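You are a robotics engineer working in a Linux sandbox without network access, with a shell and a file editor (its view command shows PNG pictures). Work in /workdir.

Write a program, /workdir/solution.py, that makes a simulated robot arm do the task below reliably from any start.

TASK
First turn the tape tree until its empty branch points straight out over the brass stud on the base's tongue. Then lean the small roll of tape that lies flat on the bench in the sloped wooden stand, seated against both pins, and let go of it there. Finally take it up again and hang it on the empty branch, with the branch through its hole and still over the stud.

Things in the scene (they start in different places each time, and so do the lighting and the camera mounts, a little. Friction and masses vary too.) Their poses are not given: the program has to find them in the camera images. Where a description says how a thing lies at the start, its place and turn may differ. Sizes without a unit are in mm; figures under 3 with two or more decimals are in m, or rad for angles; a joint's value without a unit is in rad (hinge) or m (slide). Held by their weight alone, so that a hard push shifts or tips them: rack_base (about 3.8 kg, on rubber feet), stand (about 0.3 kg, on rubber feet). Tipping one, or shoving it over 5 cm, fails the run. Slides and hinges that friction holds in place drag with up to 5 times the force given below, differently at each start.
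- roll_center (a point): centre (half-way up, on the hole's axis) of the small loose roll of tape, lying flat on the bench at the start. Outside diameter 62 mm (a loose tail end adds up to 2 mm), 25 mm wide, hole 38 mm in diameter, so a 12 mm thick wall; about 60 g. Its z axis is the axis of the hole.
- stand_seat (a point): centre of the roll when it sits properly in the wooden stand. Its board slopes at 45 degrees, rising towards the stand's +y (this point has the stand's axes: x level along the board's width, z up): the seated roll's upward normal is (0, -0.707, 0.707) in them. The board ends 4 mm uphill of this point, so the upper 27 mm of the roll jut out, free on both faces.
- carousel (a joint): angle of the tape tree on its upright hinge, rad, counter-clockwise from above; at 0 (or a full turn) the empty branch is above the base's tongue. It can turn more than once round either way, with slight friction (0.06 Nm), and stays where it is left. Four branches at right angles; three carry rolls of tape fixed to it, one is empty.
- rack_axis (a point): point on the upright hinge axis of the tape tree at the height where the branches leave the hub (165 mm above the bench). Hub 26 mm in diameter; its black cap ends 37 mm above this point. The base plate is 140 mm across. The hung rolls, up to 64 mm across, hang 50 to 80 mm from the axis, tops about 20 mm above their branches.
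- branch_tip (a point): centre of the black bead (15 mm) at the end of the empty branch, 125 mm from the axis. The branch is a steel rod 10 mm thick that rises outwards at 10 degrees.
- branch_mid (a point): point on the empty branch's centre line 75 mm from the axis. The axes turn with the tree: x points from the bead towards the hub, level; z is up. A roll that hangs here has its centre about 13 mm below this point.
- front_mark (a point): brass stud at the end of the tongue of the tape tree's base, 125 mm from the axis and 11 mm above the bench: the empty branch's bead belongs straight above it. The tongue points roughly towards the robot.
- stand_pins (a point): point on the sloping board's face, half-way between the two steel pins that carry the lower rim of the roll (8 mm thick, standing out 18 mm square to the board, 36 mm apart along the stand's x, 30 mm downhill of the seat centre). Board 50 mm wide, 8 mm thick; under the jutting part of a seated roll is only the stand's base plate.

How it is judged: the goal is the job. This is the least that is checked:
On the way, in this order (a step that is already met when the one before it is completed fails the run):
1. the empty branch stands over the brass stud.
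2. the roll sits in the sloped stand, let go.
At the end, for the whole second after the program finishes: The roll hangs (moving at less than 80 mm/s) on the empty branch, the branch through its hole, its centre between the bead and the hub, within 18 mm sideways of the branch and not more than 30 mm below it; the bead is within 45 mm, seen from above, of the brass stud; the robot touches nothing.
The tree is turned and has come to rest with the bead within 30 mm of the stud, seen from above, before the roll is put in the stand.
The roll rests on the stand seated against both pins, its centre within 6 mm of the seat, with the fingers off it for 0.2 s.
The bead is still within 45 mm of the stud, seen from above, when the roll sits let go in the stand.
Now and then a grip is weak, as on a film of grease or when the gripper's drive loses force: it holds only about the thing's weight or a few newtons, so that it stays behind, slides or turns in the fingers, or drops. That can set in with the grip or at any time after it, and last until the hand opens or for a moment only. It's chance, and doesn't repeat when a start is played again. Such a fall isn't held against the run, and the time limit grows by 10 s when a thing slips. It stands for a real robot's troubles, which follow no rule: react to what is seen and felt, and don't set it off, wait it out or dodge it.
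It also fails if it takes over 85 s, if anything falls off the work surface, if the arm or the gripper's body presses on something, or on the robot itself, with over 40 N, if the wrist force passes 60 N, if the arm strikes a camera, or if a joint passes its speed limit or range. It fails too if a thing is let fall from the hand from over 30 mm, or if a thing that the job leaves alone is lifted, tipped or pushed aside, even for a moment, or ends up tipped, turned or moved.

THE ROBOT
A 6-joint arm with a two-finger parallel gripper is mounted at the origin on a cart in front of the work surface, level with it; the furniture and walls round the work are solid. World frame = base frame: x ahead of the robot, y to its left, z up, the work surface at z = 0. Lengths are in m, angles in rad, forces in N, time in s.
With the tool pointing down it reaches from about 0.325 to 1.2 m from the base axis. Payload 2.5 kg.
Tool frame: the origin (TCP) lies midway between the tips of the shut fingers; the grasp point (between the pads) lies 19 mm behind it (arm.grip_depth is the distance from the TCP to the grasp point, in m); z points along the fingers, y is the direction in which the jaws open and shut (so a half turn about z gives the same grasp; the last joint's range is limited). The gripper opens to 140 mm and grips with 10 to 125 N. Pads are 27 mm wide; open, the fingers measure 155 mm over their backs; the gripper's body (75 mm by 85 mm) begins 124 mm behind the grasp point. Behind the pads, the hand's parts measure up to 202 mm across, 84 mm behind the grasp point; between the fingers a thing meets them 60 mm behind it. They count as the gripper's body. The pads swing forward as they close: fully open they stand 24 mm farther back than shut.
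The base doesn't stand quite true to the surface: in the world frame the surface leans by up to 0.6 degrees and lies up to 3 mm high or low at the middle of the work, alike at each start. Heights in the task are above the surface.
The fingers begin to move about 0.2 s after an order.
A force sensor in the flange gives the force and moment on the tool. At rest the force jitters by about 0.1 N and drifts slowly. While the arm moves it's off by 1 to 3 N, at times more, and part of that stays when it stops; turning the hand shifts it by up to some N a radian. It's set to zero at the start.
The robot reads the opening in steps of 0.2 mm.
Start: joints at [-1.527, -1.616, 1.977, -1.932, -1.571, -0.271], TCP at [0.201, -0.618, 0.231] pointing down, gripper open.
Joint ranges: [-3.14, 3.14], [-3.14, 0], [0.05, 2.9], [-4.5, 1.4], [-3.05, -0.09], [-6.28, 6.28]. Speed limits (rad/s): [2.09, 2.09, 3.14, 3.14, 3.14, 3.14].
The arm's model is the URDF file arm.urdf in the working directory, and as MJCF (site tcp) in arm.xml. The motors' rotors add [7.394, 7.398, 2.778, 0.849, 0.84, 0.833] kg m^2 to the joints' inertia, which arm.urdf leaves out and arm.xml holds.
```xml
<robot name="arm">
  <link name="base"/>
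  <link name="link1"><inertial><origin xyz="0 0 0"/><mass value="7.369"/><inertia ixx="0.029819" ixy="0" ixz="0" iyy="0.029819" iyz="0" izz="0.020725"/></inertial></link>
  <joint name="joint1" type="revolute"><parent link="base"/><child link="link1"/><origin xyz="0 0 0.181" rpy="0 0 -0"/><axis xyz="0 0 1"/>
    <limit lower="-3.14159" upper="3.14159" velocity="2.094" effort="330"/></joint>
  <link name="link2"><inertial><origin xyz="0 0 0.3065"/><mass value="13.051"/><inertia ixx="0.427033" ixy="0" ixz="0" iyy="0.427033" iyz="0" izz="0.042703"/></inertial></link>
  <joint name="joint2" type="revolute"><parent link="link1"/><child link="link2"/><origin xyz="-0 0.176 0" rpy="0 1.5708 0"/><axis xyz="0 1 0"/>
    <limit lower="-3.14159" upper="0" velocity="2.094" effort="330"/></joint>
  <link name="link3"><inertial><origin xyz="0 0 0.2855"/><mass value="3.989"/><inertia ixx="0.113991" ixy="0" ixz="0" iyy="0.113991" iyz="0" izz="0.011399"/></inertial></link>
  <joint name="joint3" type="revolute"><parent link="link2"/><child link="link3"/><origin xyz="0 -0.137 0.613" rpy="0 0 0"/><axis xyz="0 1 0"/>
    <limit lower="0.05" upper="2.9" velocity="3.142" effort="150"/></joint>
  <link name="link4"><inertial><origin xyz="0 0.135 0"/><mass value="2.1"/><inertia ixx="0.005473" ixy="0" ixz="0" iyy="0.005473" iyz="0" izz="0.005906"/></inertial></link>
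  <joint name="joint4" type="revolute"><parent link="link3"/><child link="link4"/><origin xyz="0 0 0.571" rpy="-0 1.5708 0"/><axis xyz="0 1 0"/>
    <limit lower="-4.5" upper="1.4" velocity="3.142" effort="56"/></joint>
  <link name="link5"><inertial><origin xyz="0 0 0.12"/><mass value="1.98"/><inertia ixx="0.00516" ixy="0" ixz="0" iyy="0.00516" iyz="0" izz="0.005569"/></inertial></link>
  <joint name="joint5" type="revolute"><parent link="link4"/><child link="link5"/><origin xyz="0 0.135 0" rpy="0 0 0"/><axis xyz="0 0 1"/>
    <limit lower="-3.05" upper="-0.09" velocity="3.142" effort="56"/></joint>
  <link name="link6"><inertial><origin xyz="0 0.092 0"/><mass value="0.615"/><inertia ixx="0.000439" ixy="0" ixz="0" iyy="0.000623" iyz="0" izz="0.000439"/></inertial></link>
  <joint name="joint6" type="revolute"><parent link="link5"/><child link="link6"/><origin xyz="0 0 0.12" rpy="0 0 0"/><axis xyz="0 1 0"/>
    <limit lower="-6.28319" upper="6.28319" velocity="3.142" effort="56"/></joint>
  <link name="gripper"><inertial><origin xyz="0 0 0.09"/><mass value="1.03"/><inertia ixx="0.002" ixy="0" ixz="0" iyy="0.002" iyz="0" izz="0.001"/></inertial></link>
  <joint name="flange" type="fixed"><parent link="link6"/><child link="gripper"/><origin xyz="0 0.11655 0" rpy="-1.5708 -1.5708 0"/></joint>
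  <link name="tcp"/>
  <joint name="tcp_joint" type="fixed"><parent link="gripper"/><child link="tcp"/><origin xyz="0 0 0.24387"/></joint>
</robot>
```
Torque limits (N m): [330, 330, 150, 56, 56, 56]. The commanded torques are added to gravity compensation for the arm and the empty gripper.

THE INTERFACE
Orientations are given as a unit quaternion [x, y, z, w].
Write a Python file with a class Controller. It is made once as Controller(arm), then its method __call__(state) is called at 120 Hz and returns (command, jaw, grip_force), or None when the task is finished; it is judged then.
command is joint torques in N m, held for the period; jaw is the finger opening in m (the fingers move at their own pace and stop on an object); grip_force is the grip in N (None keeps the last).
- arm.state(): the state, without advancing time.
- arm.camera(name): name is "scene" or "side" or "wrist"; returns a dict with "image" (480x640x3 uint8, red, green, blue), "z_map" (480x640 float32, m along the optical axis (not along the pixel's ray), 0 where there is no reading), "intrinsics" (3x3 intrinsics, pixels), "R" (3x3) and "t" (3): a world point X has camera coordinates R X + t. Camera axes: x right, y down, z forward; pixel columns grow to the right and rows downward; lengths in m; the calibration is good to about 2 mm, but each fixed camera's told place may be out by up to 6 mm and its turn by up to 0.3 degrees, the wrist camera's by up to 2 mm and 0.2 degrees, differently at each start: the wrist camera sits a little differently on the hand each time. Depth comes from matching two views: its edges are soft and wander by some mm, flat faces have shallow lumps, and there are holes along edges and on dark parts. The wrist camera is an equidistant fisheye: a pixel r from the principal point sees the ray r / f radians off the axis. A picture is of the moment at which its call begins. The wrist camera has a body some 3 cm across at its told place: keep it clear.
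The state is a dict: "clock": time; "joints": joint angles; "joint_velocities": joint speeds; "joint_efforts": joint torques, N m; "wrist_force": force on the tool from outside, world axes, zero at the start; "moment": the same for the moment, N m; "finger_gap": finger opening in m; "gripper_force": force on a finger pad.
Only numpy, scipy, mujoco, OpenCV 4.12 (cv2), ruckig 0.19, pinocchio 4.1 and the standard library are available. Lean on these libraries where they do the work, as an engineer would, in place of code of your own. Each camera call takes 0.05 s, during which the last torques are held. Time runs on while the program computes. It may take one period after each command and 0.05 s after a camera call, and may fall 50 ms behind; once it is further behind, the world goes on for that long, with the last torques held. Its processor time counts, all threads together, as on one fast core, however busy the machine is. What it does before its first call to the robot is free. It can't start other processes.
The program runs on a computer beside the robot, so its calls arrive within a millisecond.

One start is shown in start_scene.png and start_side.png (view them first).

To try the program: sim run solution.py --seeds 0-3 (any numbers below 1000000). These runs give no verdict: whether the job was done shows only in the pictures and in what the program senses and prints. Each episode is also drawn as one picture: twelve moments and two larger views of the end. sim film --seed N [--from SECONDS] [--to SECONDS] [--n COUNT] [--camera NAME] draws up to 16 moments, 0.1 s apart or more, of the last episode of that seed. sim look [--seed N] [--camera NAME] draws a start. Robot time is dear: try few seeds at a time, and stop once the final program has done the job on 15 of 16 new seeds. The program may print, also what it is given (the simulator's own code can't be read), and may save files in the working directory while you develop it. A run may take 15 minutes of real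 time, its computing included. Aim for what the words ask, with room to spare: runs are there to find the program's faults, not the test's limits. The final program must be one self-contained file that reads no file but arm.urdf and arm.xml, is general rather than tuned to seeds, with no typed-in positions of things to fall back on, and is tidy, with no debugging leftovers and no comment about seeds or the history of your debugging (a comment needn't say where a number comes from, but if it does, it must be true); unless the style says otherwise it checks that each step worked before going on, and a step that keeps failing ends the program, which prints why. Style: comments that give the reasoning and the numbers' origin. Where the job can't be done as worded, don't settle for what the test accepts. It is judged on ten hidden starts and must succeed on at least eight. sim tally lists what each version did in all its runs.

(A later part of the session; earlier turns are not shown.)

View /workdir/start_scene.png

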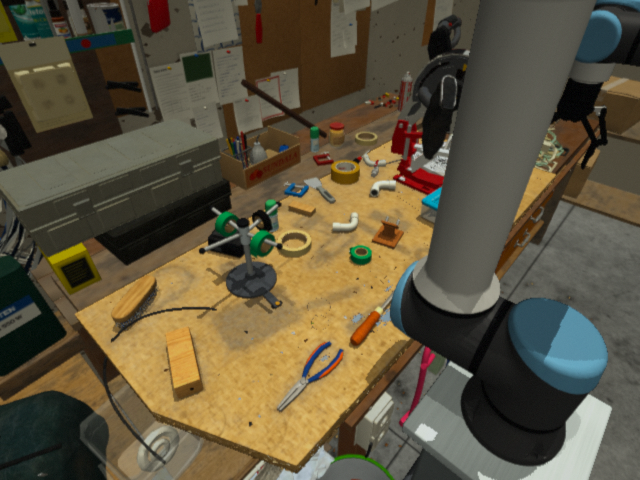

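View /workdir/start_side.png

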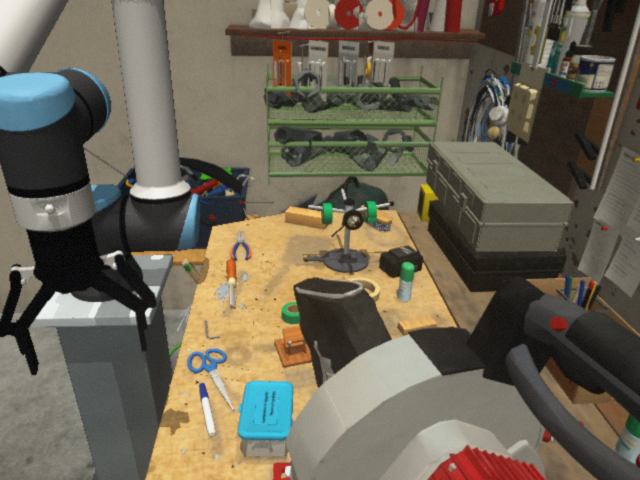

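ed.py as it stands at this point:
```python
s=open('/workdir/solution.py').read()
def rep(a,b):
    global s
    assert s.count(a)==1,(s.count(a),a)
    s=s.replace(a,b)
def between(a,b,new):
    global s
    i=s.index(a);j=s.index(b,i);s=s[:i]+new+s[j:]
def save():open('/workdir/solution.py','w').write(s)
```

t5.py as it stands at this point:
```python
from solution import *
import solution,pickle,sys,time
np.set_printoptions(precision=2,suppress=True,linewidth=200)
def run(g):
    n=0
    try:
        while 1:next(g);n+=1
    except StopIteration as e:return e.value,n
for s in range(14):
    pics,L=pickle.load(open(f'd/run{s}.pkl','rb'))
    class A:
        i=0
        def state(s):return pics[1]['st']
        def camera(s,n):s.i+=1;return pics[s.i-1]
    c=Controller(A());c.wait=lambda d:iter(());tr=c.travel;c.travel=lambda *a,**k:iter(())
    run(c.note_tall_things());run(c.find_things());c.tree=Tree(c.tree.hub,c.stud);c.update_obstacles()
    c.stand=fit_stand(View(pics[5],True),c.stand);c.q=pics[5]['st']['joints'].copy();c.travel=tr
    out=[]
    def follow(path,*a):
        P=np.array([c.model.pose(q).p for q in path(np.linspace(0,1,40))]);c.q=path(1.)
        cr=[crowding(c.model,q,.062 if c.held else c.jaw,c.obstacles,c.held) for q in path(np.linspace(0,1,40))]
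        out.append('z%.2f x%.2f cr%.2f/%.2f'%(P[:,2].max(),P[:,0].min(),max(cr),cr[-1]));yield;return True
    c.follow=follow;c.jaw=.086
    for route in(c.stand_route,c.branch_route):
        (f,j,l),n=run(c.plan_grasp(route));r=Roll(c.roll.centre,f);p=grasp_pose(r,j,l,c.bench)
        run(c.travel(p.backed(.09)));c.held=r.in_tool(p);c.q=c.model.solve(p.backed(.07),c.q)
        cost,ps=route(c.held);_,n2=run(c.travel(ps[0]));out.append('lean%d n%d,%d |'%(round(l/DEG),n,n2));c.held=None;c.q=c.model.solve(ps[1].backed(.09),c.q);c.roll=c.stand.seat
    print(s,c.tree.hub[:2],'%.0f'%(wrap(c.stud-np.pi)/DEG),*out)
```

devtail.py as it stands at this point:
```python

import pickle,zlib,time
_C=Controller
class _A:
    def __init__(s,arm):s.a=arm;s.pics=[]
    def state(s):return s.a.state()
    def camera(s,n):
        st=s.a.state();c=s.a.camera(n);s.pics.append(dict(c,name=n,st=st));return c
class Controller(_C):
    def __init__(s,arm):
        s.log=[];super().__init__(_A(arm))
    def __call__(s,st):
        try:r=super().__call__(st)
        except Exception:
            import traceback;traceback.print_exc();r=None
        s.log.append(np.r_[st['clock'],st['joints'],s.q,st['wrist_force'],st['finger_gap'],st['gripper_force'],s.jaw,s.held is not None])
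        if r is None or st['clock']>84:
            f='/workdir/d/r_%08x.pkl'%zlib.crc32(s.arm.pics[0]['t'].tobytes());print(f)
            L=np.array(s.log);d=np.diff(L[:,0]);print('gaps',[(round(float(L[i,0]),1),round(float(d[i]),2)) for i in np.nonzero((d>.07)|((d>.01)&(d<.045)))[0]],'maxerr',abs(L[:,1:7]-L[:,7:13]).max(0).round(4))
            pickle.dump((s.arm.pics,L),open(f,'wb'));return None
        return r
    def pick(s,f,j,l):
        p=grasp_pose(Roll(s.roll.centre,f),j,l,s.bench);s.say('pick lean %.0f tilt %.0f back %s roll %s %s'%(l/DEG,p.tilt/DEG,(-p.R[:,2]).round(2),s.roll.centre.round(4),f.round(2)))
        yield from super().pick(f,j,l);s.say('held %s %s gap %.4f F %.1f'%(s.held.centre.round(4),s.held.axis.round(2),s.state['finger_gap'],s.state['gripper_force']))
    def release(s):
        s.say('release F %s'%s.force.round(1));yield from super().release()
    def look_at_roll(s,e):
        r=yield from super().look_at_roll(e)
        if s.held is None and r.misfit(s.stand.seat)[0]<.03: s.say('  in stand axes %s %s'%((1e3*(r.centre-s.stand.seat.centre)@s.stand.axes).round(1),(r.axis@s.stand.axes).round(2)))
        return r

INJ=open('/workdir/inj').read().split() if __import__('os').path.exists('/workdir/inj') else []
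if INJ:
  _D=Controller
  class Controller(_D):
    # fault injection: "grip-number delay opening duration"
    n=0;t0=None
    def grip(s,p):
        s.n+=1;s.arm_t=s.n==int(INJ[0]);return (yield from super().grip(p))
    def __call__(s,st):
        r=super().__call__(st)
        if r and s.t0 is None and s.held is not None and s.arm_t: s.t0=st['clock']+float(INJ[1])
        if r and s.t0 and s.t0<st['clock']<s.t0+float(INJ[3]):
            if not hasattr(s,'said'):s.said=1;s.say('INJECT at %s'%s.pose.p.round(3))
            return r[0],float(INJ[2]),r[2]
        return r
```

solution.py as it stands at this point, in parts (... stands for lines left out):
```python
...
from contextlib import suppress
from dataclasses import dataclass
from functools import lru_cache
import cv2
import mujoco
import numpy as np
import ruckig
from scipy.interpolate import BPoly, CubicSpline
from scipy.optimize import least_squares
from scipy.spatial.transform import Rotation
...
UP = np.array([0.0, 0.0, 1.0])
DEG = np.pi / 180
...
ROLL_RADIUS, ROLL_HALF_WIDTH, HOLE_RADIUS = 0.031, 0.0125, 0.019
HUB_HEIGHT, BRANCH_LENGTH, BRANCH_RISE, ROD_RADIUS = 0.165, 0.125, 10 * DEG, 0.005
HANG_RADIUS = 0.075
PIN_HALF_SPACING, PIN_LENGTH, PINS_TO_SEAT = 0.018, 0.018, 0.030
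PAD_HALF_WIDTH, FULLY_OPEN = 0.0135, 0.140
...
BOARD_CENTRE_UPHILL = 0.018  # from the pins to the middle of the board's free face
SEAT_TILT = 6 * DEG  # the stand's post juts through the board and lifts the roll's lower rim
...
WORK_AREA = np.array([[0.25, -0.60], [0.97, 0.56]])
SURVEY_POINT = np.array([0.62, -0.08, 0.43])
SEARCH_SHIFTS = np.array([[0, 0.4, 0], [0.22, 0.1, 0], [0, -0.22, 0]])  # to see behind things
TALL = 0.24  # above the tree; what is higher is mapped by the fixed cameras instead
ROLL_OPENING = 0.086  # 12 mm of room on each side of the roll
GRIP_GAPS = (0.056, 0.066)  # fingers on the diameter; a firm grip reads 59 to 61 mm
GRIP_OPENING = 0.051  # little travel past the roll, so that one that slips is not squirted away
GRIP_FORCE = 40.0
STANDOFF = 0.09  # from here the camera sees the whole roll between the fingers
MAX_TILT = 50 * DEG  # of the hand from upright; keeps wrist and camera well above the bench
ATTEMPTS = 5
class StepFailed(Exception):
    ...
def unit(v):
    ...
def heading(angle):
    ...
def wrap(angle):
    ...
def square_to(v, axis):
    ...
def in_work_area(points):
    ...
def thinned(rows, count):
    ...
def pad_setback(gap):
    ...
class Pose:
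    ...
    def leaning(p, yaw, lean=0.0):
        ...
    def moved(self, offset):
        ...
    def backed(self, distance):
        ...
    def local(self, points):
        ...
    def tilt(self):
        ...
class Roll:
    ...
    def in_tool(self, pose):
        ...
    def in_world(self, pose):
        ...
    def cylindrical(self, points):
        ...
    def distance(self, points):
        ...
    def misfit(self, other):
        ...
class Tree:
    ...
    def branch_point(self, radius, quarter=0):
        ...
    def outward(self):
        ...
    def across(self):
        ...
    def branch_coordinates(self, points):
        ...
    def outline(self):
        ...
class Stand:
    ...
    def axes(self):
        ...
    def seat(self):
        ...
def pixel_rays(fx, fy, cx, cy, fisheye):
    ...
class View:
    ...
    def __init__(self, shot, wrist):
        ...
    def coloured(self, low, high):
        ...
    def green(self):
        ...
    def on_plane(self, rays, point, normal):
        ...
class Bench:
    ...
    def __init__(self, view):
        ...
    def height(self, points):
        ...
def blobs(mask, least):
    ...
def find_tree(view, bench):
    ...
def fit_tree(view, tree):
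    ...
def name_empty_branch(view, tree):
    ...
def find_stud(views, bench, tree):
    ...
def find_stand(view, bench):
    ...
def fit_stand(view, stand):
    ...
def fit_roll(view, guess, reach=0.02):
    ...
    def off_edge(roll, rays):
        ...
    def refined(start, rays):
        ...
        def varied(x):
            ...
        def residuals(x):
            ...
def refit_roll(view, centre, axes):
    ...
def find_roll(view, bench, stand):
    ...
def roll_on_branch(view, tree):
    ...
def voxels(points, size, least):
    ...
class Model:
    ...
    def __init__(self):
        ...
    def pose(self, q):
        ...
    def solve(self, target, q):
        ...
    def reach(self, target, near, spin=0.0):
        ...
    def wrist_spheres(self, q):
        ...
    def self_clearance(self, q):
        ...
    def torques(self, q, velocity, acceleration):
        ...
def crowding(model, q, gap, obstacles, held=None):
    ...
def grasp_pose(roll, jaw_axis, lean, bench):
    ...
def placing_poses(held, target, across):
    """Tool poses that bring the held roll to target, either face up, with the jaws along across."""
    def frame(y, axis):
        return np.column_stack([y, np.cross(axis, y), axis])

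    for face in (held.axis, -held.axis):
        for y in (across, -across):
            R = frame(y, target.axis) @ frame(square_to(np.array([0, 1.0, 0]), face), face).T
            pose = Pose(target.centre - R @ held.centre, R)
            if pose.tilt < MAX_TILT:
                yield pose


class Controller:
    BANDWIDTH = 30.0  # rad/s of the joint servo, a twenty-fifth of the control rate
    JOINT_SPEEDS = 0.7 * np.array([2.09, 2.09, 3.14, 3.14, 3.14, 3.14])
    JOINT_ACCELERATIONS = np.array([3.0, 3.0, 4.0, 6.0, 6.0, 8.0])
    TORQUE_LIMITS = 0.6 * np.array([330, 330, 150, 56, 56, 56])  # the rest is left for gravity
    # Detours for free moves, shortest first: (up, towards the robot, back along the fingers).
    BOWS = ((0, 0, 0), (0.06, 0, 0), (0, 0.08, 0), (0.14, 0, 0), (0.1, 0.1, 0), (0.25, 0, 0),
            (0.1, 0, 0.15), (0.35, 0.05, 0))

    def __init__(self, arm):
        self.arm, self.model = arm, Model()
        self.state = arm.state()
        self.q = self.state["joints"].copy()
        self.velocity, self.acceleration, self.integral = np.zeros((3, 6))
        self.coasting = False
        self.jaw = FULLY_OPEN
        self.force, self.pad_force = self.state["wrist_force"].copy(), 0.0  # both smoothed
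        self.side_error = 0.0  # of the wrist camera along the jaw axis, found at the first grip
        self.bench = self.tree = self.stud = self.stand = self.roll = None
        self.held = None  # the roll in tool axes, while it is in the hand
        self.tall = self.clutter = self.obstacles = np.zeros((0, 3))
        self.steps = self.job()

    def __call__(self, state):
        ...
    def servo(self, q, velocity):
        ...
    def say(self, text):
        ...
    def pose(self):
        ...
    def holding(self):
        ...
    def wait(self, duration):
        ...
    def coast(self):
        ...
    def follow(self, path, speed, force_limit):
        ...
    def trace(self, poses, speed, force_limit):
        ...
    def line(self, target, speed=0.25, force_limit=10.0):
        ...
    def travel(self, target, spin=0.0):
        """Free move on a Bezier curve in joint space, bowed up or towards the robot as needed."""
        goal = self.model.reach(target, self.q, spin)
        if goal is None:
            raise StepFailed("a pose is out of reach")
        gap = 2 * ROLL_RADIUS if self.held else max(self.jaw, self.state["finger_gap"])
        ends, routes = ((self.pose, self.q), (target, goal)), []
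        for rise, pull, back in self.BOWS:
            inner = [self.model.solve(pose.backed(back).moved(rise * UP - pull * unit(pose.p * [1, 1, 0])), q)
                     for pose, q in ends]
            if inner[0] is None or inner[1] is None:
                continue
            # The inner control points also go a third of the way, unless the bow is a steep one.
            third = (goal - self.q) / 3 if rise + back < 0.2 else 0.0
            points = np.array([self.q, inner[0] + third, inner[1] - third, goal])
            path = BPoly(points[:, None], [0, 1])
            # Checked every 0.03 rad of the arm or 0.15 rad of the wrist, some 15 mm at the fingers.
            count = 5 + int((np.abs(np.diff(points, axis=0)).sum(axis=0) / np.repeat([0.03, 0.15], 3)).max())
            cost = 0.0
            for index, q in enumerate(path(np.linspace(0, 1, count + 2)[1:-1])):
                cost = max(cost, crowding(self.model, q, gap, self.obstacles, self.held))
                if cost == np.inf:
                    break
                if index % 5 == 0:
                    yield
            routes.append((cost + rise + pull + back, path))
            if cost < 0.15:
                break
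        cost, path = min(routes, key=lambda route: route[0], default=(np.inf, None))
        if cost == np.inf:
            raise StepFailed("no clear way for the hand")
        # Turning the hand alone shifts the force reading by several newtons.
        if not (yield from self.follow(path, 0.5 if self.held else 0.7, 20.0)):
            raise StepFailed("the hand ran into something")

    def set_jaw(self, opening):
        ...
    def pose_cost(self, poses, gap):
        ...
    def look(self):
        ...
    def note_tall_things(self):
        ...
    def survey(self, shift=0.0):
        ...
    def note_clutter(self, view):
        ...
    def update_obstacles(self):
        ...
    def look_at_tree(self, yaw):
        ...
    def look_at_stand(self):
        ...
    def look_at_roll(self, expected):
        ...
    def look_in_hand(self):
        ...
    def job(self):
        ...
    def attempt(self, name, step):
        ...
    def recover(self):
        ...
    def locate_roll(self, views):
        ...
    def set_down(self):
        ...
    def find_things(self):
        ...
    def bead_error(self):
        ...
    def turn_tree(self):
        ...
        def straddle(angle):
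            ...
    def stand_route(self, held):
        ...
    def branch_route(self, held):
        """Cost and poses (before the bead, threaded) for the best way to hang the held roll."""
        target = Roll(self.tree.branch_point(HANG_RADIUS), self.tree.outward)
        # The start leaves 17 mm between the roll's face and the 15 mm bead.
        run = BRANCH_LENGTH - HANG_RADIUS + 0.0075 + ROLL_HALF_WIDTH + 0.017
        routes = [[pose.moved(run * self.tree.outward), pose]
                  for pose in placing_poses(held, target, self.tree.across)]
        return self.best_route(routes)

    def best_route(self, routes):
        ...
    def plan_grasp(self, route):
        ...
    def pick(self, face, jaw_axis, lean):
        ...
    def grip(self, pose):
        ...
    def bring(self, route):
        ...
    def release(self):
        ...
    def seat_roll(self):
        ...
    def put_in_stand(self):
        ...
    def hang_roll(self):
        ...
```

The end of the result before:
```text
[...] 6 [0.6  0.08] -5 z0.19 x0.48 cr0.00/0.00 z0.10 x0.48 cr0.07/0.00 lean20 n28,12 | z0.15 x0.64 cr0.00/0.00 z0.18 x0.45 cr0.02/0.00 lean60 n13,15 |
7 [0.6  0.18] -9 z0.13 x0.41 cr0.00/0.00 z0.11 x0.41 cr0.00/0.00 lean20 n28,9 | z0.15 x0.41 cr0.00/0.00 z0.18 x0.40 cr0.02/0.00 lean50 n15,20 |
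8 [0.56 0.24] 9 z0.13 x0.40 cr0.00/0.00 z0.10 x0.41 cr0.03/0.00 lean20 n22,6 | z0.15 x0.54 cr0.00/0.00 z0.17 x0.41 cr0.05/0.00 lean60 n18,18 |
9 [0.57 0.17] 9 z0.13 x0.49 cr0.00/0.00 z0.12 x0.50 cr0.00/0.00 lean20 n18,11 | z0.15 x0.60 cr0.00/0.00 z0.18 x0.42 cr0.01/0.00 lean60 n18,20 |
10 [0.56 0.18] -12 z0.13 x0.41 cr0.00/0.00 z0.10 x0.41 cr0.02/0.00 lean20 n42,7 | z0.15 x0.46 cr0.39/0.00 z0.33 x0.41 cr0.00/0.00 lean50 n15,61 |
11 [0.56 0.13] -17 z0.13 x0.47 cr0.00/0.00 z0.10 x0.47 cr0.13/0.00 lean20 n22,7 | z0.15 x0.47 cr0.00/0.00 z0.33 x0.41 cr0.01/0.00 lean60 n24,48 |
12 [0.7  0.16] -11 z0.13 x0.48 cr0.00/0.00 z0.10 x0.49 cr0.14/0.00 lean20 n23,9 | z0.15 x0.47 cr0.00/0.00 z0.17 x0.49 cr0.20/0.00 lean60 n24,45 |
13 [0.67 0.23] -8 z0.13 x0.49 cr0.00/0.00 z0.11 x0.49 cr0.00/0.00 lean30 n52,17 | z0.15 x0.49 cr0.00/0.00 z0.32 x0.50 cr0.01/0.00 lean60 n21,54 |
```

```bash
cd /workdir; python3 - <<'E'
from ed import *
between("    # Detours for free moves","\n    def __init__(self, arm)",'''    # Detours for free moves, low ones first since the roll may drop: (up, towards the robot, back
    # along the fingers) at the end of the move, and the share of that which applies at its start.
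    BOWS = ((0, 0, 0, 0), (0.06, 0, 0, 1), (0, 0.08, 0, 0), (0, 0.14, 0, 0), (0.06, 0.14, 0, 0.2),
            (0.14, 0.08, 0, 0.3), (0.14, 0, 0, 1), (0.1, 0.1, 0, 1), (0.25, 0, 0, 1),
            (0.1, 0, 0.15, 1), (0.35, 0.05, 0, 1))
''')
between("        ends, routes =","            if inner[0] is None",'''        start, routes = self.pose, []
        for rise, pull, back, share in self.BOWS:
            inner = []
            for pose, q, scale in ((start, self.q, share), (target, goal, 1)):
                bow = rise * UP - pull * unit(pose.p * [1, 1, 0]) - back * pose.R[:, 2]
                inner.append(self.model.solve(pose.moved(scale * bow), q))
''')
rep("cost + rise + pull + back, path","cost + 2 * rise + pull + back, path")
save()
E
python3 t5.py
```

```text
0 [0.58 0.11] -15 z0.13 x0.53 cr0.00/0.00 z0.13 x0.53 cr0.00/0.00 lean20 n52,9 | z0.15 x0.54 cr0.00/0.00 z0.34 x0.43 cr0.00/0.00 lean50 n17,70 |
1 [0.57 0.2 ] 15 z0.13 x0.53 cr0.00/0.00 z0.11 x0.53 cr0.00/0.00 lean30 n34,13 | z0.15 x0.53 cr0.00/0.00 z0.18 x0.42 cr0.00/0.00 lean60 n20,18 |
2 [0.6  0.23] -14 z0.13 x0.45 cr0.00/0.00 z0.10 x0.49 cr0.10/0.00 lean20 n23,8 | z0.15 x0.49 cr0.00/0.00 z0.32 x0.45 cr0.01/0.00 lean60 n15,73 |
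3 [0.56 0.19] 3 z0.13 x0.43 cr0.00/0.00 z0.12 x0.43 cr0.00/0.00 lean20 n27,11 | z0.15 x0.53 cr0.00/0.00 z0.18 x0.41 cr0.06/0.00 lean60 n15,18 |
4 [0.63 0.18] -14 z0.13 x0.47 cr0.00/0.00 z0.12 x0.47 cr0.00/0.00 lean20 n28,11 | z0.15 x0.46 cr0.00/0.00 z0.17 x0.45 cr0.01/0.00 lean60 n15,24 |
5 [0.63 0.17] -7 z0.13 x0.41 cr0.00/0.00 z0.11 x0.41 cr0.00/0.00 lean20 n14,15 | z0.15 x0.44 cr0.00/0.00 z0.18 x0.45 cr0.03/0.00 lean50 n21,19 |
6 [0.6  0.08] -5 z0.13 x0.47 cr0.00/0.00 z0.12 x0.49 cr0.03/0.00 lean20 n28,23 | z0.15 x0.64 cr0.00/0.00 z0.19 x0.45 cr0.02/0.00 lean60 n13,15 |
7 [0.6  0.18] -9 z0.13 x0.41 cr0.00/0.00 z0.11 x0.41 cr0.00/0.00 lean20 n28,9 | z0.15 x0.41 cr0.00/0.00 z0.18 x0.41 cr0.02/0.00 lean50 n15,20 |
8 [0.56 0.24] 9 z0.13 x0.40 cr0.00/0.00 z0.10 x0.41 cr0.03/0.00 lean20 n22,6 | z0.15 x0.54 cr0.00/0.00 z0.18 x0.41 cr0.06/0.00 lean60 n18,18 |
9 [0.57 0.17] 9 z0.13 x0.49 cr0.00/0.00 z0.12 x0.50 cr0.00/0.00 lean20 n18,11 | z0.15 x0.60 cr0.00/0.00 z0.19 x0.42 cr0.01/0.00 lean60 n18,20 |
10 [0.56 0.18] -12 z0.13 x0.41 cr0.00/0.00 z0.10 x0.41 cr0.02/0.00 lean20 n42,7 | z0.15 x0.46 cr0.39/0.00 z0.33 x0.41 cr0.00/0.00 lean50 n15,89 |
11 [0.56 0.13] -17 z0.13 x0.47 cr0.00/0.00 z0.10 x0.47 cr0.13/0.00 lean20 n22,7 | z0.15 x0.47 cr0.00/0.00 z0.33 x0.41 cr0.01/0.00 lean60 n24,73 |
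12 [0.7  0.16] -11 z0.13 x0.48 cr0.00/0.00 z0.10 x0.49 cr0.14/0.00 lean20 n23,9 | z0.15 x0.47 cr0.00/0.00 z0.17 x0.49 cr0.01/0.00 lean60 n24,26 |
13 [0.67 0.23] -8 z0.13 x0.49 cr0.00/0.00 z0.11 x0.49 cr0.00/0.00 lean30 n52,17 | z0.15 x0.49 cr0.00/0.00 z0.17 x0.50 cr0.06/0.00 lean60 n21,31 |
```

```bash
cd /workdir; sed -e 's/for s in range(14)/oc=solution.crowding;LOG=[]\ndef cr_(m,q,g,o,h=None):\n    r=oc(m,q,g,o,h)\n    if h is not None and r>.15 and sys._getframe(1).f_code.co_name=="travel":f=sys._getframe(1).f_locals;print("   ",f["rise"],f["pull"],f["index"],f["count"],m.pose(q).p,"%.2f self %.3f roll %.3f"%(r,m.self_clearance(q),h.distance(m.pose(q).local(o)).min()),q)\n    return r\nsolution.crowding=cr_\nfor s in (2,11)/' t5.py > t6.py; python3 t6.py
```

```text
    0 0 28 35 [0.5  0.18 0.16] 0.17 self 0.217 roll 0.040 [ 0.16 -1.85  2.41 -2.39 -1.79  3.22]
    0 0 29 35 [0.5  0.19 0.16] 0.16 self 0.216 roll 0.029 [ 0.18 -1.85  2.41 -2.39 -1.79  3.29]
    0 0 30 35 [0.49 0.2  0.16] 0.24 self 0.214 roll 0.018 [ 0.21 -1.86  2.42 -2.39 -1.78  3.36]
    0 0 31 35 [0.48 0.22 0.16] inf self 0.213 roll 0.007 [ 0.23 -1.87  2.42 -2.39 -1.78  3.42]
    0.06 0 31 35 [0.48 0.22 0.18] inf self 0.223 roll 0.010 [ 0.23 -1.89  2.4  -2.35 -1.78  3.42]
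    0 0.08 32 35 [0.46 0.22 0.17] inf self 0.202 roll 0.009 [ 0.25 -1.92  2.44 -2.38 -1.77  3.48]
    0 0.14 33 35 [0.45 0.23 0.17] 0.36 self 0.199 roll 0.011 [ 0.27 -1.94  2.45 -2.36 -1.76  3.55]
    0.06 0.14 33 36 [0.45 0.21 0.18] 0.18 self 0.205 roll 0.020 [ 0.24 -1.97  2.44 -2.32 -1.77  3.48]
    0.06 0.14 34 36 [0.45 0.23 0.18] 0.71 self 0.205 roll 0.011 [ 0.27 -1.95  2.44 -2.35 -1.76  3.55]
    0.14 0.08 32 35 [0.46 0.22 0.2 ] inf self 0.222 roll 0.015 [ 0.25 -1.94  2.4  -2.31 -1.77  3.48]
    0.14 0 31 35 [0.49 0.22 0.2 ] 0.53 self 0.237 roll 0.021 [ 0.23 -1.91  2.36 -2.3  -1.78  3.42]
    0.14 0 32 35 [0.48 0.23 0.19] inf self 0.230 roll 0.007 [ 0.26 -1.91  2.38 -2.32 -1.77  3.49]
    0.1 0.1 32 35 [0.46 0.22 0.19] 0.67 self 0.214 roll 0.016 [ 0.24 -1.95  2.42 -2.31 -1.77  3.48]
    0.1 0.1 33 35 [0.45 0.23 0.18] inf self 0.212 roll 0.007 [ 0.27 -1.94  2.42 -2.34 -1.77  3.55]
    0.25 0 33 35 [0.46 0.27 0.2 ] 0.20 self 0.232 roll 0.011 [ 0.32 -1.92  2.37 -2.31 -1.76  3.68]
2 [0.6  0.23] -14 z0.13 x0.45 cr0.00/0.00 z0.10 x0.49 cr0.10/0.00 lean20 n23,8 | z0.15 x0.49 cr0.00/0.00 z0.32 x0.45 cr0.01/0.00 lean60 n15,73 |
    0 0 18 33 [ 0.51 -0.03  0.15] 0.55 self 0.202 roll 0.005 [-0.25 -1.89  2.44 -2.37 -1.79  2.45]
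    0 0 19 33 [ 0.5  -0.01  0.16] 0.53 self 0.199 roll 0.005 [-0.22 -1.91  2.45 -2.37 -1.79  2.52]
    0 0 20 33 [0.5  0.   0.16] 0.39 self 0.197 roll 0.008 [-0.2  -1.92  2.46 -2.37 -1.78  2.6 ]
    0 0 21 33 [0.49 0.02 0.16] 0.28 self 0.194 roll 0.011 [-0.17 -1.94  2.46 -2.36 -1.78  2.67]
    0 0 22 33 [0.49 0.03 0.16] 0.26 self 0.191 roll 0.013 [-0.15 -1.95  2.47 -2.36 -1.77  2.74]
    0 0 28 33 [0.45 0.12 0.17] 0.60 self 0.173 roll 0.014 [ 0.   -2.04  2.51 -2.34 -1.74  3.18]
    0 0 29 33 [0.44 0.13 0.17] inf self 0.170 roll 0.004 [ 0.03 -2.05  2.52 -2.34 -1.73  3.25]
    0.06 0 28 33 [0.45 0.12 0.19] 0.35 self 0.188 roll 0.019 [ 0.   -2.06  2.48 -2.29 -1.74  3.18]
    0.06 0 29 33 [0.45 0.13 0.18] inf self 0.182 roll 0.008 [ 0.03 -2.07  2.49 -2.29 -1.73  3.25]
    0 0.08 30 33 [0.42 0.13 0.17] inf self 0.158 roll 0.006 [ 0.03 -2.12  2.54 -2.3  -1.72  3.3 ]
    0 0.14 42 45 [0.41 0.14 0.17] 0.26 self 0.155 roll 0.015 [ 0.03 -2.17  2.55 -2.26 -1.71  3.34]
    0 0.14 43 45 [0.41 0.15 0.17] 0.24 self 0.156 roll 0.013 [ 0.06 -2.15  2.55 -2.28 -1.71  3.41]
    0.06 0.14 41 45 [0.41 0.13 0.19] 0.16 self 0.165 roll 0.023 [ 0.   -2.18  2.53 -2.23 -1.71  3.28]
    0.06 0.14 42 45 [0.41 0.14 0.18] 0.85 self 0.163 roll 0.014 [ 0.03 -2.17  2.53 -2.25 -1.71  3.34]
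    0.06 0.14 43 45 [0.41 0.15 0.18] 0.57 self 0.161 roll 0.012 [ 0.06 -2.15  2.53 -2.27 -1.71  3.41]
    0.14 0.08 30 33 [0.43 0.13 0.2 ] 0.70 self 0.183 roll 0.016 [ 0.03 -2.14  2.49 -2.23 -1.72  3.3 ]
    0.14 0.08 31 33 [0.42 0.15 0.19] inf self 0.175 roll 0.003 [ 0.06 -2.13  2.5  -2.26 -1.72  3.38]
    0.14 0 29 33 [0.45 0.13 0.21] 0.16 self 0.200 roll 0.023 [ 0.03 -2.08  2.45 -2.24 -1.73  3.25]
    0.14 0 30 33 [0.44 0.14 0.2 ] 1.00 self 0.190 roll 0.009 [ 0.05 -2.09  2.47 -2.26 -1.73  3.32]
    0.14 0 31 33 [0.43 0.15 0.19] inf self 0.180 roll -0.005 [ 0.08 -2.1   2.49 -2.28 -1.72  3.39]
    0.1 0.1 32 35 [0.42 0.13 0.19] inf self 0.173 roll 0.014 [ 0.03 -2.15  2.51 -2.24 -1.72  3.31]
    0.25 0 31 33 [0.42 0.17 0.21] 0.19 self 0.189 roll 0.011 [ 0.12 -2.12  2.47 -2.24 -1.71  3.51]
11 [0.56 0.13] -17 z0.13 x0.47 cr0.00/0.00 z0.10 x0.47 cr0.13/0.00 lean20 n22,7 | z0.15 x0.47 cr0.00/0.00 z0.33 x0.41 cr0.01/0.00 lean60 n24,73 |
```

```bash
cd /workdir; python3 - <<'E'
from ed import *
rep("cost + 2 * rise + pull + back, path","cost + 2 * (rise + back) + pull, path")
rep("leaves 17 mm between the roll's face and the 15 mm bead.","leaves 35 mm between the roll's face and the 15 mm bead, to swing in past it.")
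rep("ROLL_HALF_WIDTH + 0.017","ROLL_HALF_WIDTH + 0.035")
save()
E
python3 t5.py
```

```text
0 [0.58 0.11] -15 z0.13 x0.53 cr0.00/0.00 z0.13 x0.53 cr0.00/0.00 lean20 n52,9 | z0.15 x0.54 cr0.00/0.00 z0.20 x0.40 cr0.00/0.00 lean50 n17,27 |
1 [0.57 0.2 ] 15 z0.13 x0.53 cr0.00/0.00 z0.11 x0.53 cr0.00/0.00 lean30 n34,13 | z0.15 x0.53 cr0.00/0.00 z0.17 x0.40 cr0.00/0.00 lean60 n20,7 |
2 [0.6  0.23] -14 z0.13 x0.45 cr0.00/0.00 z0.10 x0.49 cr0.10/0.00 lean20 n23,8 | z0.15 x0.49 cr0.00/0.00 z0.17 x0.43 cr0.04/0.00 lean60 n15,23 |
3 [0.56 0.19] 3 z0.13 x0.43 cr0.00/0.00 z0.12 x0.43 cr0.00/0.00 lean20 n27,11 | z0.15 x0.53 cr0.00/0.00 z0.19 x0.39 cr0.00/0.00 lean60 n15,19 |
4 [0.63 0.18] -14 z0.13 x0.47 cr0.00/0.00 z0.12 x0.47 cr0.00/0.00 lean20 n28,11 | z0.15 x0.46 cr0.00/0.00 z0.17 x0.46 cr0.00/0.00 lean60 n15,19 |
5 [0.63 0.17] -7 z0.13 x0.41 cr0.00/0.00 z0.11 x0.41 cr0.00/0.00 lean20 n14,15 | z0.15 x0.44 cr0.00/0.00 z0.18 x0.45 cr0.06/0.00 lean50 n21,8 |
6 [0.6  0.08] -5 z0.13 x0.47 cr0.00/0.00 z0.12 x0.49 cr0.03/0.00 lean20 n28,23 | z0.15 x0.64 cr0.00/0.00 z0.19 x0.43 cr0.00/0.00 lean60 n13,18 |
7 [0.6  0.18] -9 z0.13 x0.41 cr0.00/0.00 z0.11 x0.41 cr0.00/0.00 lean20 n28,9 | z0.15 x0.41 cr0.00/0.00 z0.18 x0.41 cr0.02/0.00 lean50 n15,8 |
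8 [0.56 0.24] 9 z0.13 x0.40 cr0.00/0.00 z0.10 x0.41 cr0.03/0.00 lean20 n22,6 | z0.15 x0.54 cr0.00/0.00 z0.17 x0.39 cr0.18/0.00 lean60 n18,7 |
9 [0.57 0.17] 9 z0.13 x0.49 cr0.00/0.00 z0.12 x0.50 cr0.00/0.00 lean20 n18,11 | z0.15 x0.60 cr0.00/0.00 z0.18 x0.40 cr0.10/0.00 lean60 n18,8 |
10 [0.56 0.18] -12 z0.13 x0.41 cr0.00/0.00 z0.10 x0.41 cr0.02/0.00 lean20 n42,7 | z0.15 x0.46 cr0.39/0.00 z0.20 x0.39 cr0.01/0.00 lean50 n15,35 |
11 [0.56 0.13] -17 z0.13 x0.47 cr0.00/0.00 z0.10 x0.47 cr0.13/0.00 lean20 n22,7 | z0.15 x0.47 cr0.00/0.00 z0.18 x0.39 cr0.10/0.00 lean60 n24,20 |
12 [0.7  0.16] -11 z0.13 x0.48 cr0.00/0.00 z0.10 x0.49 cr0.14/0.00 lean20 n23,9 | z0.15 x0.47 cr0.00/0.00 z0.17 x0.49 cr0.00/0.00 lean60 n24,22 |
13 [0.67 0.23] -8 z0.13 x0.49 cr0.00/0.00 z0.11 x0.49 cr0.00/0.00 lean30 n52,17 | z0.15 x0.49 cr0.00/0.00 z0.17 x0.50 cr0.00/0.00 lean60 n21,24 |
```

```bash
cd /workdir; python3 - <<'E'
from ed import *
rep('''                if cost == np.inf:
                    break
                if index''','''                # The bench is not among the obstacles; at 45 mm even a held roll is above it.
                if self.model.pose(q).p[2] < min(0.045, start.p[2]):
                    cost = np.inf
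                if cost == np.inf:
                    break
                if index''')
save()
E
python3 - <<'E'
s=open('/workdir/devtail.py').read()
s=s[:s.index("if INJ:")]+'''if INJ:
  _D=Controller
  class Controller(_D):
    n=0;t0=None;fails=0
    def bring(s,route):
        s.n+=1
        if INJ[0]=='setdown' and s.n in(2,3):raise StepFailed('INJECTED failure')
        r=yield from super().bring(route)
        if INJ[0]=='drop' and s.n==int(INJ[1]):s.t0=s.state['clock']+float(INJ[2])
        return r
    def __call__(s,st):
        r=super().__call__(st)
        if r and s.t0 and s.t0<st['clock']<s.t0+float(INJ[3]):
            if not hasattr(s,'said'):s.said=1;s.say('INJECT at %s'%s.pose.p.round(3))
            return r[0],.066,r[2]
        return r
'''
open('/workdir/devtail.py','w').write(s)
E
echo "drop 2 0 0.2" > inj; ./go 14-15;  echo "drop 2 0.7 0.2" > inj; ./go 16; echo setdown > inj; ./go 17; rm inj
```

```text
seed 14: ran (53.41 s)
  peaks (forces smoothed over 0.04 s; joint_speed as a share of its limit): {'wrist_N': 7.26, 'joint_speed': 0.7}
  printed:
      3.4 s  finding the things: done
     10.1 s  bead 1.1 mm from the stud
     10.1 s  turning the tree: done
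     12.2 s  pick lean 20 tilt 20 back [-0.31 -0.15  0.94] roll [ 0.5816 -0.0298  0.011 ] [ 0. -0.  1.]
     16.0 s  held [-0.003  -0.0004 -0.0072] [ 0.34  0.   -0.94] gap 0.0595 F 40.2
     18.8 s  stopped -0.4 mm uphill of the seat
     18.8 s  release F [0.1 1.6 0.8]
     20.1 s    in stand axes [0.4 0.2 0.6] [-0.    0.13  0.99]
     20.1 s  roll 0.8 mm and 1 deg from the seat
     20.1 s  seating the roll: done
     20.2 s  pick lean 50 tilt 12 back [-0.05  0.21  0.98] roll [ 0.5962 -0.2005  0.0717] [ 0.13 -0.6   0.79]
     21.1 s    in stand axes [ 0.2 -0.1  0. ] [0.   0.14 0.99]
     23.5 s  held [-0.0001 -0.0004 -0.0155] [ 0.77  0.   -0.64] gap 0.0599 F 40.3
     24.9 s  INJECT at [0.448 0.059 0.183]
     25.4 s  hanging the roll: the roll slipped out of the fingers
     32.0 s  hanging the roll: no room to grip the roll
     38.6 s  hanging the roll: no room to grip the roll
     45.4 s  hanging the roll: no room to grip the roll
     52.1 s  hanging the roll: no room to grip the roll
     52.1 s  giving up: hanging the roll failed 5 times, the last because no room to grip the roll
    /workdir/d/r_a7d47aee.pkl
    gaps [] maxerr [0.0005 0.0005 0.0007 0.001  0.0007 0.0016]
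seed 15: ran (41.17 s)
  peaks (forces smoothed over 0.04 s; joint_speed as a share of its limit): {'wrist_N': 8.0, 'joint_speed': 0.7}
  printed:
      3.5 s  finding the things: done
      9.4 s  bead 3.5 mm from the stud
      9.4 s  turning the tree: done
     11.2 s  pick lean 20 tilt 20 back [-0.1   0.32  0.94] roll [ 0.4163 -0.0997  0.0097] [-0.01 -0.01  1.  ]
     15.1 s  held [-0.0036 -0.0027 -0.0054] [ 0.37 -0.   -0.93] gap 0.0587 F 45.5
     17.9 s  stopped -0.5 mm uphill of the seat
     17.9 s  release F [0.3 0.6 1.8]
     19.2 s    in stand axes [-0.1  0.2  0.5] [0.   0.13 0.99]
     19.2 s  roll 0.6 mm and 2 deg from the seat
     19.2 s  seating the roll: done
     19.4 s  pick lean 50 tilt 13 back [0.05 0.21 0.98] roll [ 0.4895 -0.3386  0.0715] [-0.13 -0.59  0.79]
     20.4 s    in stand axes [-0.1  0.1  0.1] [0.01 0.14 0.99]
     22.7 s  held [ 0.0003 -0.0027 -0.0158] [ 0.77  0.   -0.64] gap 0.0595 F 40.2
     24.8 s  INJECT at [0.422 0.17  0.182]
     25.2 s  hanging the roll: the roll slipped out of the fingers
     29.2 s  pick lean 50 tilt 41 back [-0.48  0.45  0.75] roll [0.3976 0.1943 0.0178] [0.23 0.05 0.97]
     33.2 s  held [-0.0106 -0.0024 -0.0023] [ 0.78 -0.   -0.63] gap 0.0588 F 40.9
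     37.5 s  lowered 13.9 mm
     37.5 s  release F [-0.1 -3.6  2.6]
     39.9 s  bead 3.6 mm from the stud
     39.9 s  hanging the roll: done
    /workdir/d/r_476e1a7b.pkl
    gaps [] maxerr [0.0006 0.0004 0.0006 0.0009 0.0007 0.0015]
seed 14 drawn, picture: /workdir/pics/film_35_14.png
seed 15 drawn, picture: /workdir/pics/film_35_15.png
2 run
seed 16: stopped at 74.03 s: the program stopped with an error, or used up its computing time (74.03 s)
  peaks (forces smoothed over 0.04 s; joint_speed as a share of its limit): {'wrist_N': 21.46, 'joint_speed': 0.7}
  printed:
    Traceback (most recent call last):
      File "/workdir/dev.py", line 1248, in __call__
        r=super().__call__(st)
      File "/workdir/dev.py", line 1224, in __call__
        pickle.dump((s.arm.pics,L),open(f,'wb'));return None
        ~~~~~~~~~~~^^^^^^^^^^^^^^^^^^^^^^^^^^^^^
    OSError: [Errno 27] File too large
      3.5 s  finding the things: done
      9.4 s  bead 0.9 mm from the stud
      9.4 s  turning the tree: done
     11.5 s  pick lean 20 tilt 20 back [-0.26  0.21  0.94] roll [ 0.5077 -0.1587  0.0109] [ 0.01 -0.    1.  ]
     15.3 s  held [-0.0029 -0.001  -0.0075] [ 0.34  0.   -0.94] gap 0.0592 F 40.2
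     18.2 s  stopped -1.2 mm uphill of the seat
     18.2 s  release F [-1.2  1.   0.7]
     19.5 s    in stand axes [-0.5 -0.4  0.7] [0.   0.13 0.99]
     19.5 s  roll 1.0 mm and 1 deg from the seat
     19.5 s  seating the roll: done
     19.7 s  pick lean 50 tilt 12 back [-0.09  0.19  0.98] roll [ 0.5809 -0.307   0.0715] [ 0.27 -0.55  0.79]
     20.7 s    in stand axes [-0.5 -0.4 -0.2] [-0.    0.14  0.99]
     23.1 s  held [ 0.0001 -0.0009 -0.0155] [ 0.77  0.   -0.64] gap 0.0597 F 40.2
     26.0 s  INJECT at [0.523 0.19  0.175]
     26.4 s  hanging the roll: the roll slipped out of the fingers
     38.4 s  hanging the roll: the roll is nowhere to be seen
     45.4 s  hanging the roll: the roll is nowhere to be seen
     52.7 s  pick lean 50 tilt 30 back [-0.49 -0.14  0.86] roll [0.5218 0.2638 0.0319] [-0.97  0.11  0.22]
     56.7 s  hanging the roll: a move leaves the arm's range
     64.7 s  pick lean 80 tilt 2 back [-0.03  0.01  1.  ] roll [0.4363 0.3444 0.0315] [-0.97  0.18  0.14]
     68.3 s  held [ 0.0002 -0.001  -0.0253] [ 0.99  0.   -0.14] gap 0.0599 F 40.2
     72.0 s  lowered 13.3 mm
     72.0 s  release F [-2.9  3.9  2.6]
     74.0 s  bead 1.1 mm from the stud
     74.0 s  hanging the roll: done
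    /workdir/d/r_1e601c89.pkl
    gaps [] maxerr [0.0005 0.0007 0.001  0.0031 0.0009 0.0015]
seed 16 drawn, picture: /workdir/pics/film_36_16.png
1 run
seed 17: ran (42.22 s)
  peaks (forces smoothed over 0.04 s; joint_speed as a share of its limit): {'wrist_N': 7.54, 'joint_speed': 0.7}
  printed:
      3.6 s  finding the things: done
      9.1 s  bead 0.7 mm from the stud
      9.1 s  turning the tree: done
     11.5 s  pick lean 20 tilt 20 back [-0.33  0.09  0.94] roll [ 0.6199 -0.1133  0.0121] [-0.01 -0.01  1.  ]
     15.0 s  held [-0.0029 -0.0011 -0.0074] [ 0.34  0.   -0.94] gap 0.0592 F 40.3
     17.7 s  stopped -0.4 mm uphill of the seat
     17.7 s  release F [0.3 1.7 0.8]
     19.1 s    in stand axes [ 0.6 -0.2  0.4] [-0.    0.13  0.99]
     19.1 s  roll 0.7 mm and 1 deg from the seat
     19.1 s  seating the roll: done
     19.3 s  pick lean 50 tilt 12 back [-0.03  0.21  0.98] roll [ 0.5121 -0.2638  0.0721] [ 0.1  -0.6   0.79]
     20.2 s    in stand axes [0.5 0.8 0.4] [-0.01  0.14  0.99]
     22.6 s  held [-0.0001 -0.0009 -0.0154] [ 0.77 -0.   -0.64] gap 0.0595 F 40.4
     22.6 s  hanging the roll: INJECTED failure
     29.4 s  pick lean 50 tilt 50 back [-0.23  0.73  0.65] roll [ 0.5916 -0.1566  0.0112] [0.02 0.   1.  ]
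     34.0 s  held [-0.0081 -0.0009 -0.0087] [ 0.77 -0.   -0.64] gap 0.0592 F 40.9
     38.6 s  lowered 14.4 mm
     38.6 s  release F [ 2.2 -1.3  2.9]
     40.9 s  bead 0.9 mm from the stud
     40.9 s  hanging the roll: done
    /workdir/d/r_72932688.pkl
    gaps [] maxerr [0.0006 0.0004 0.0006 0.0011 0.0006 0.0014]
seed 17 drawn, picture: /workdir/pics/film_37_17.png
1 run
```

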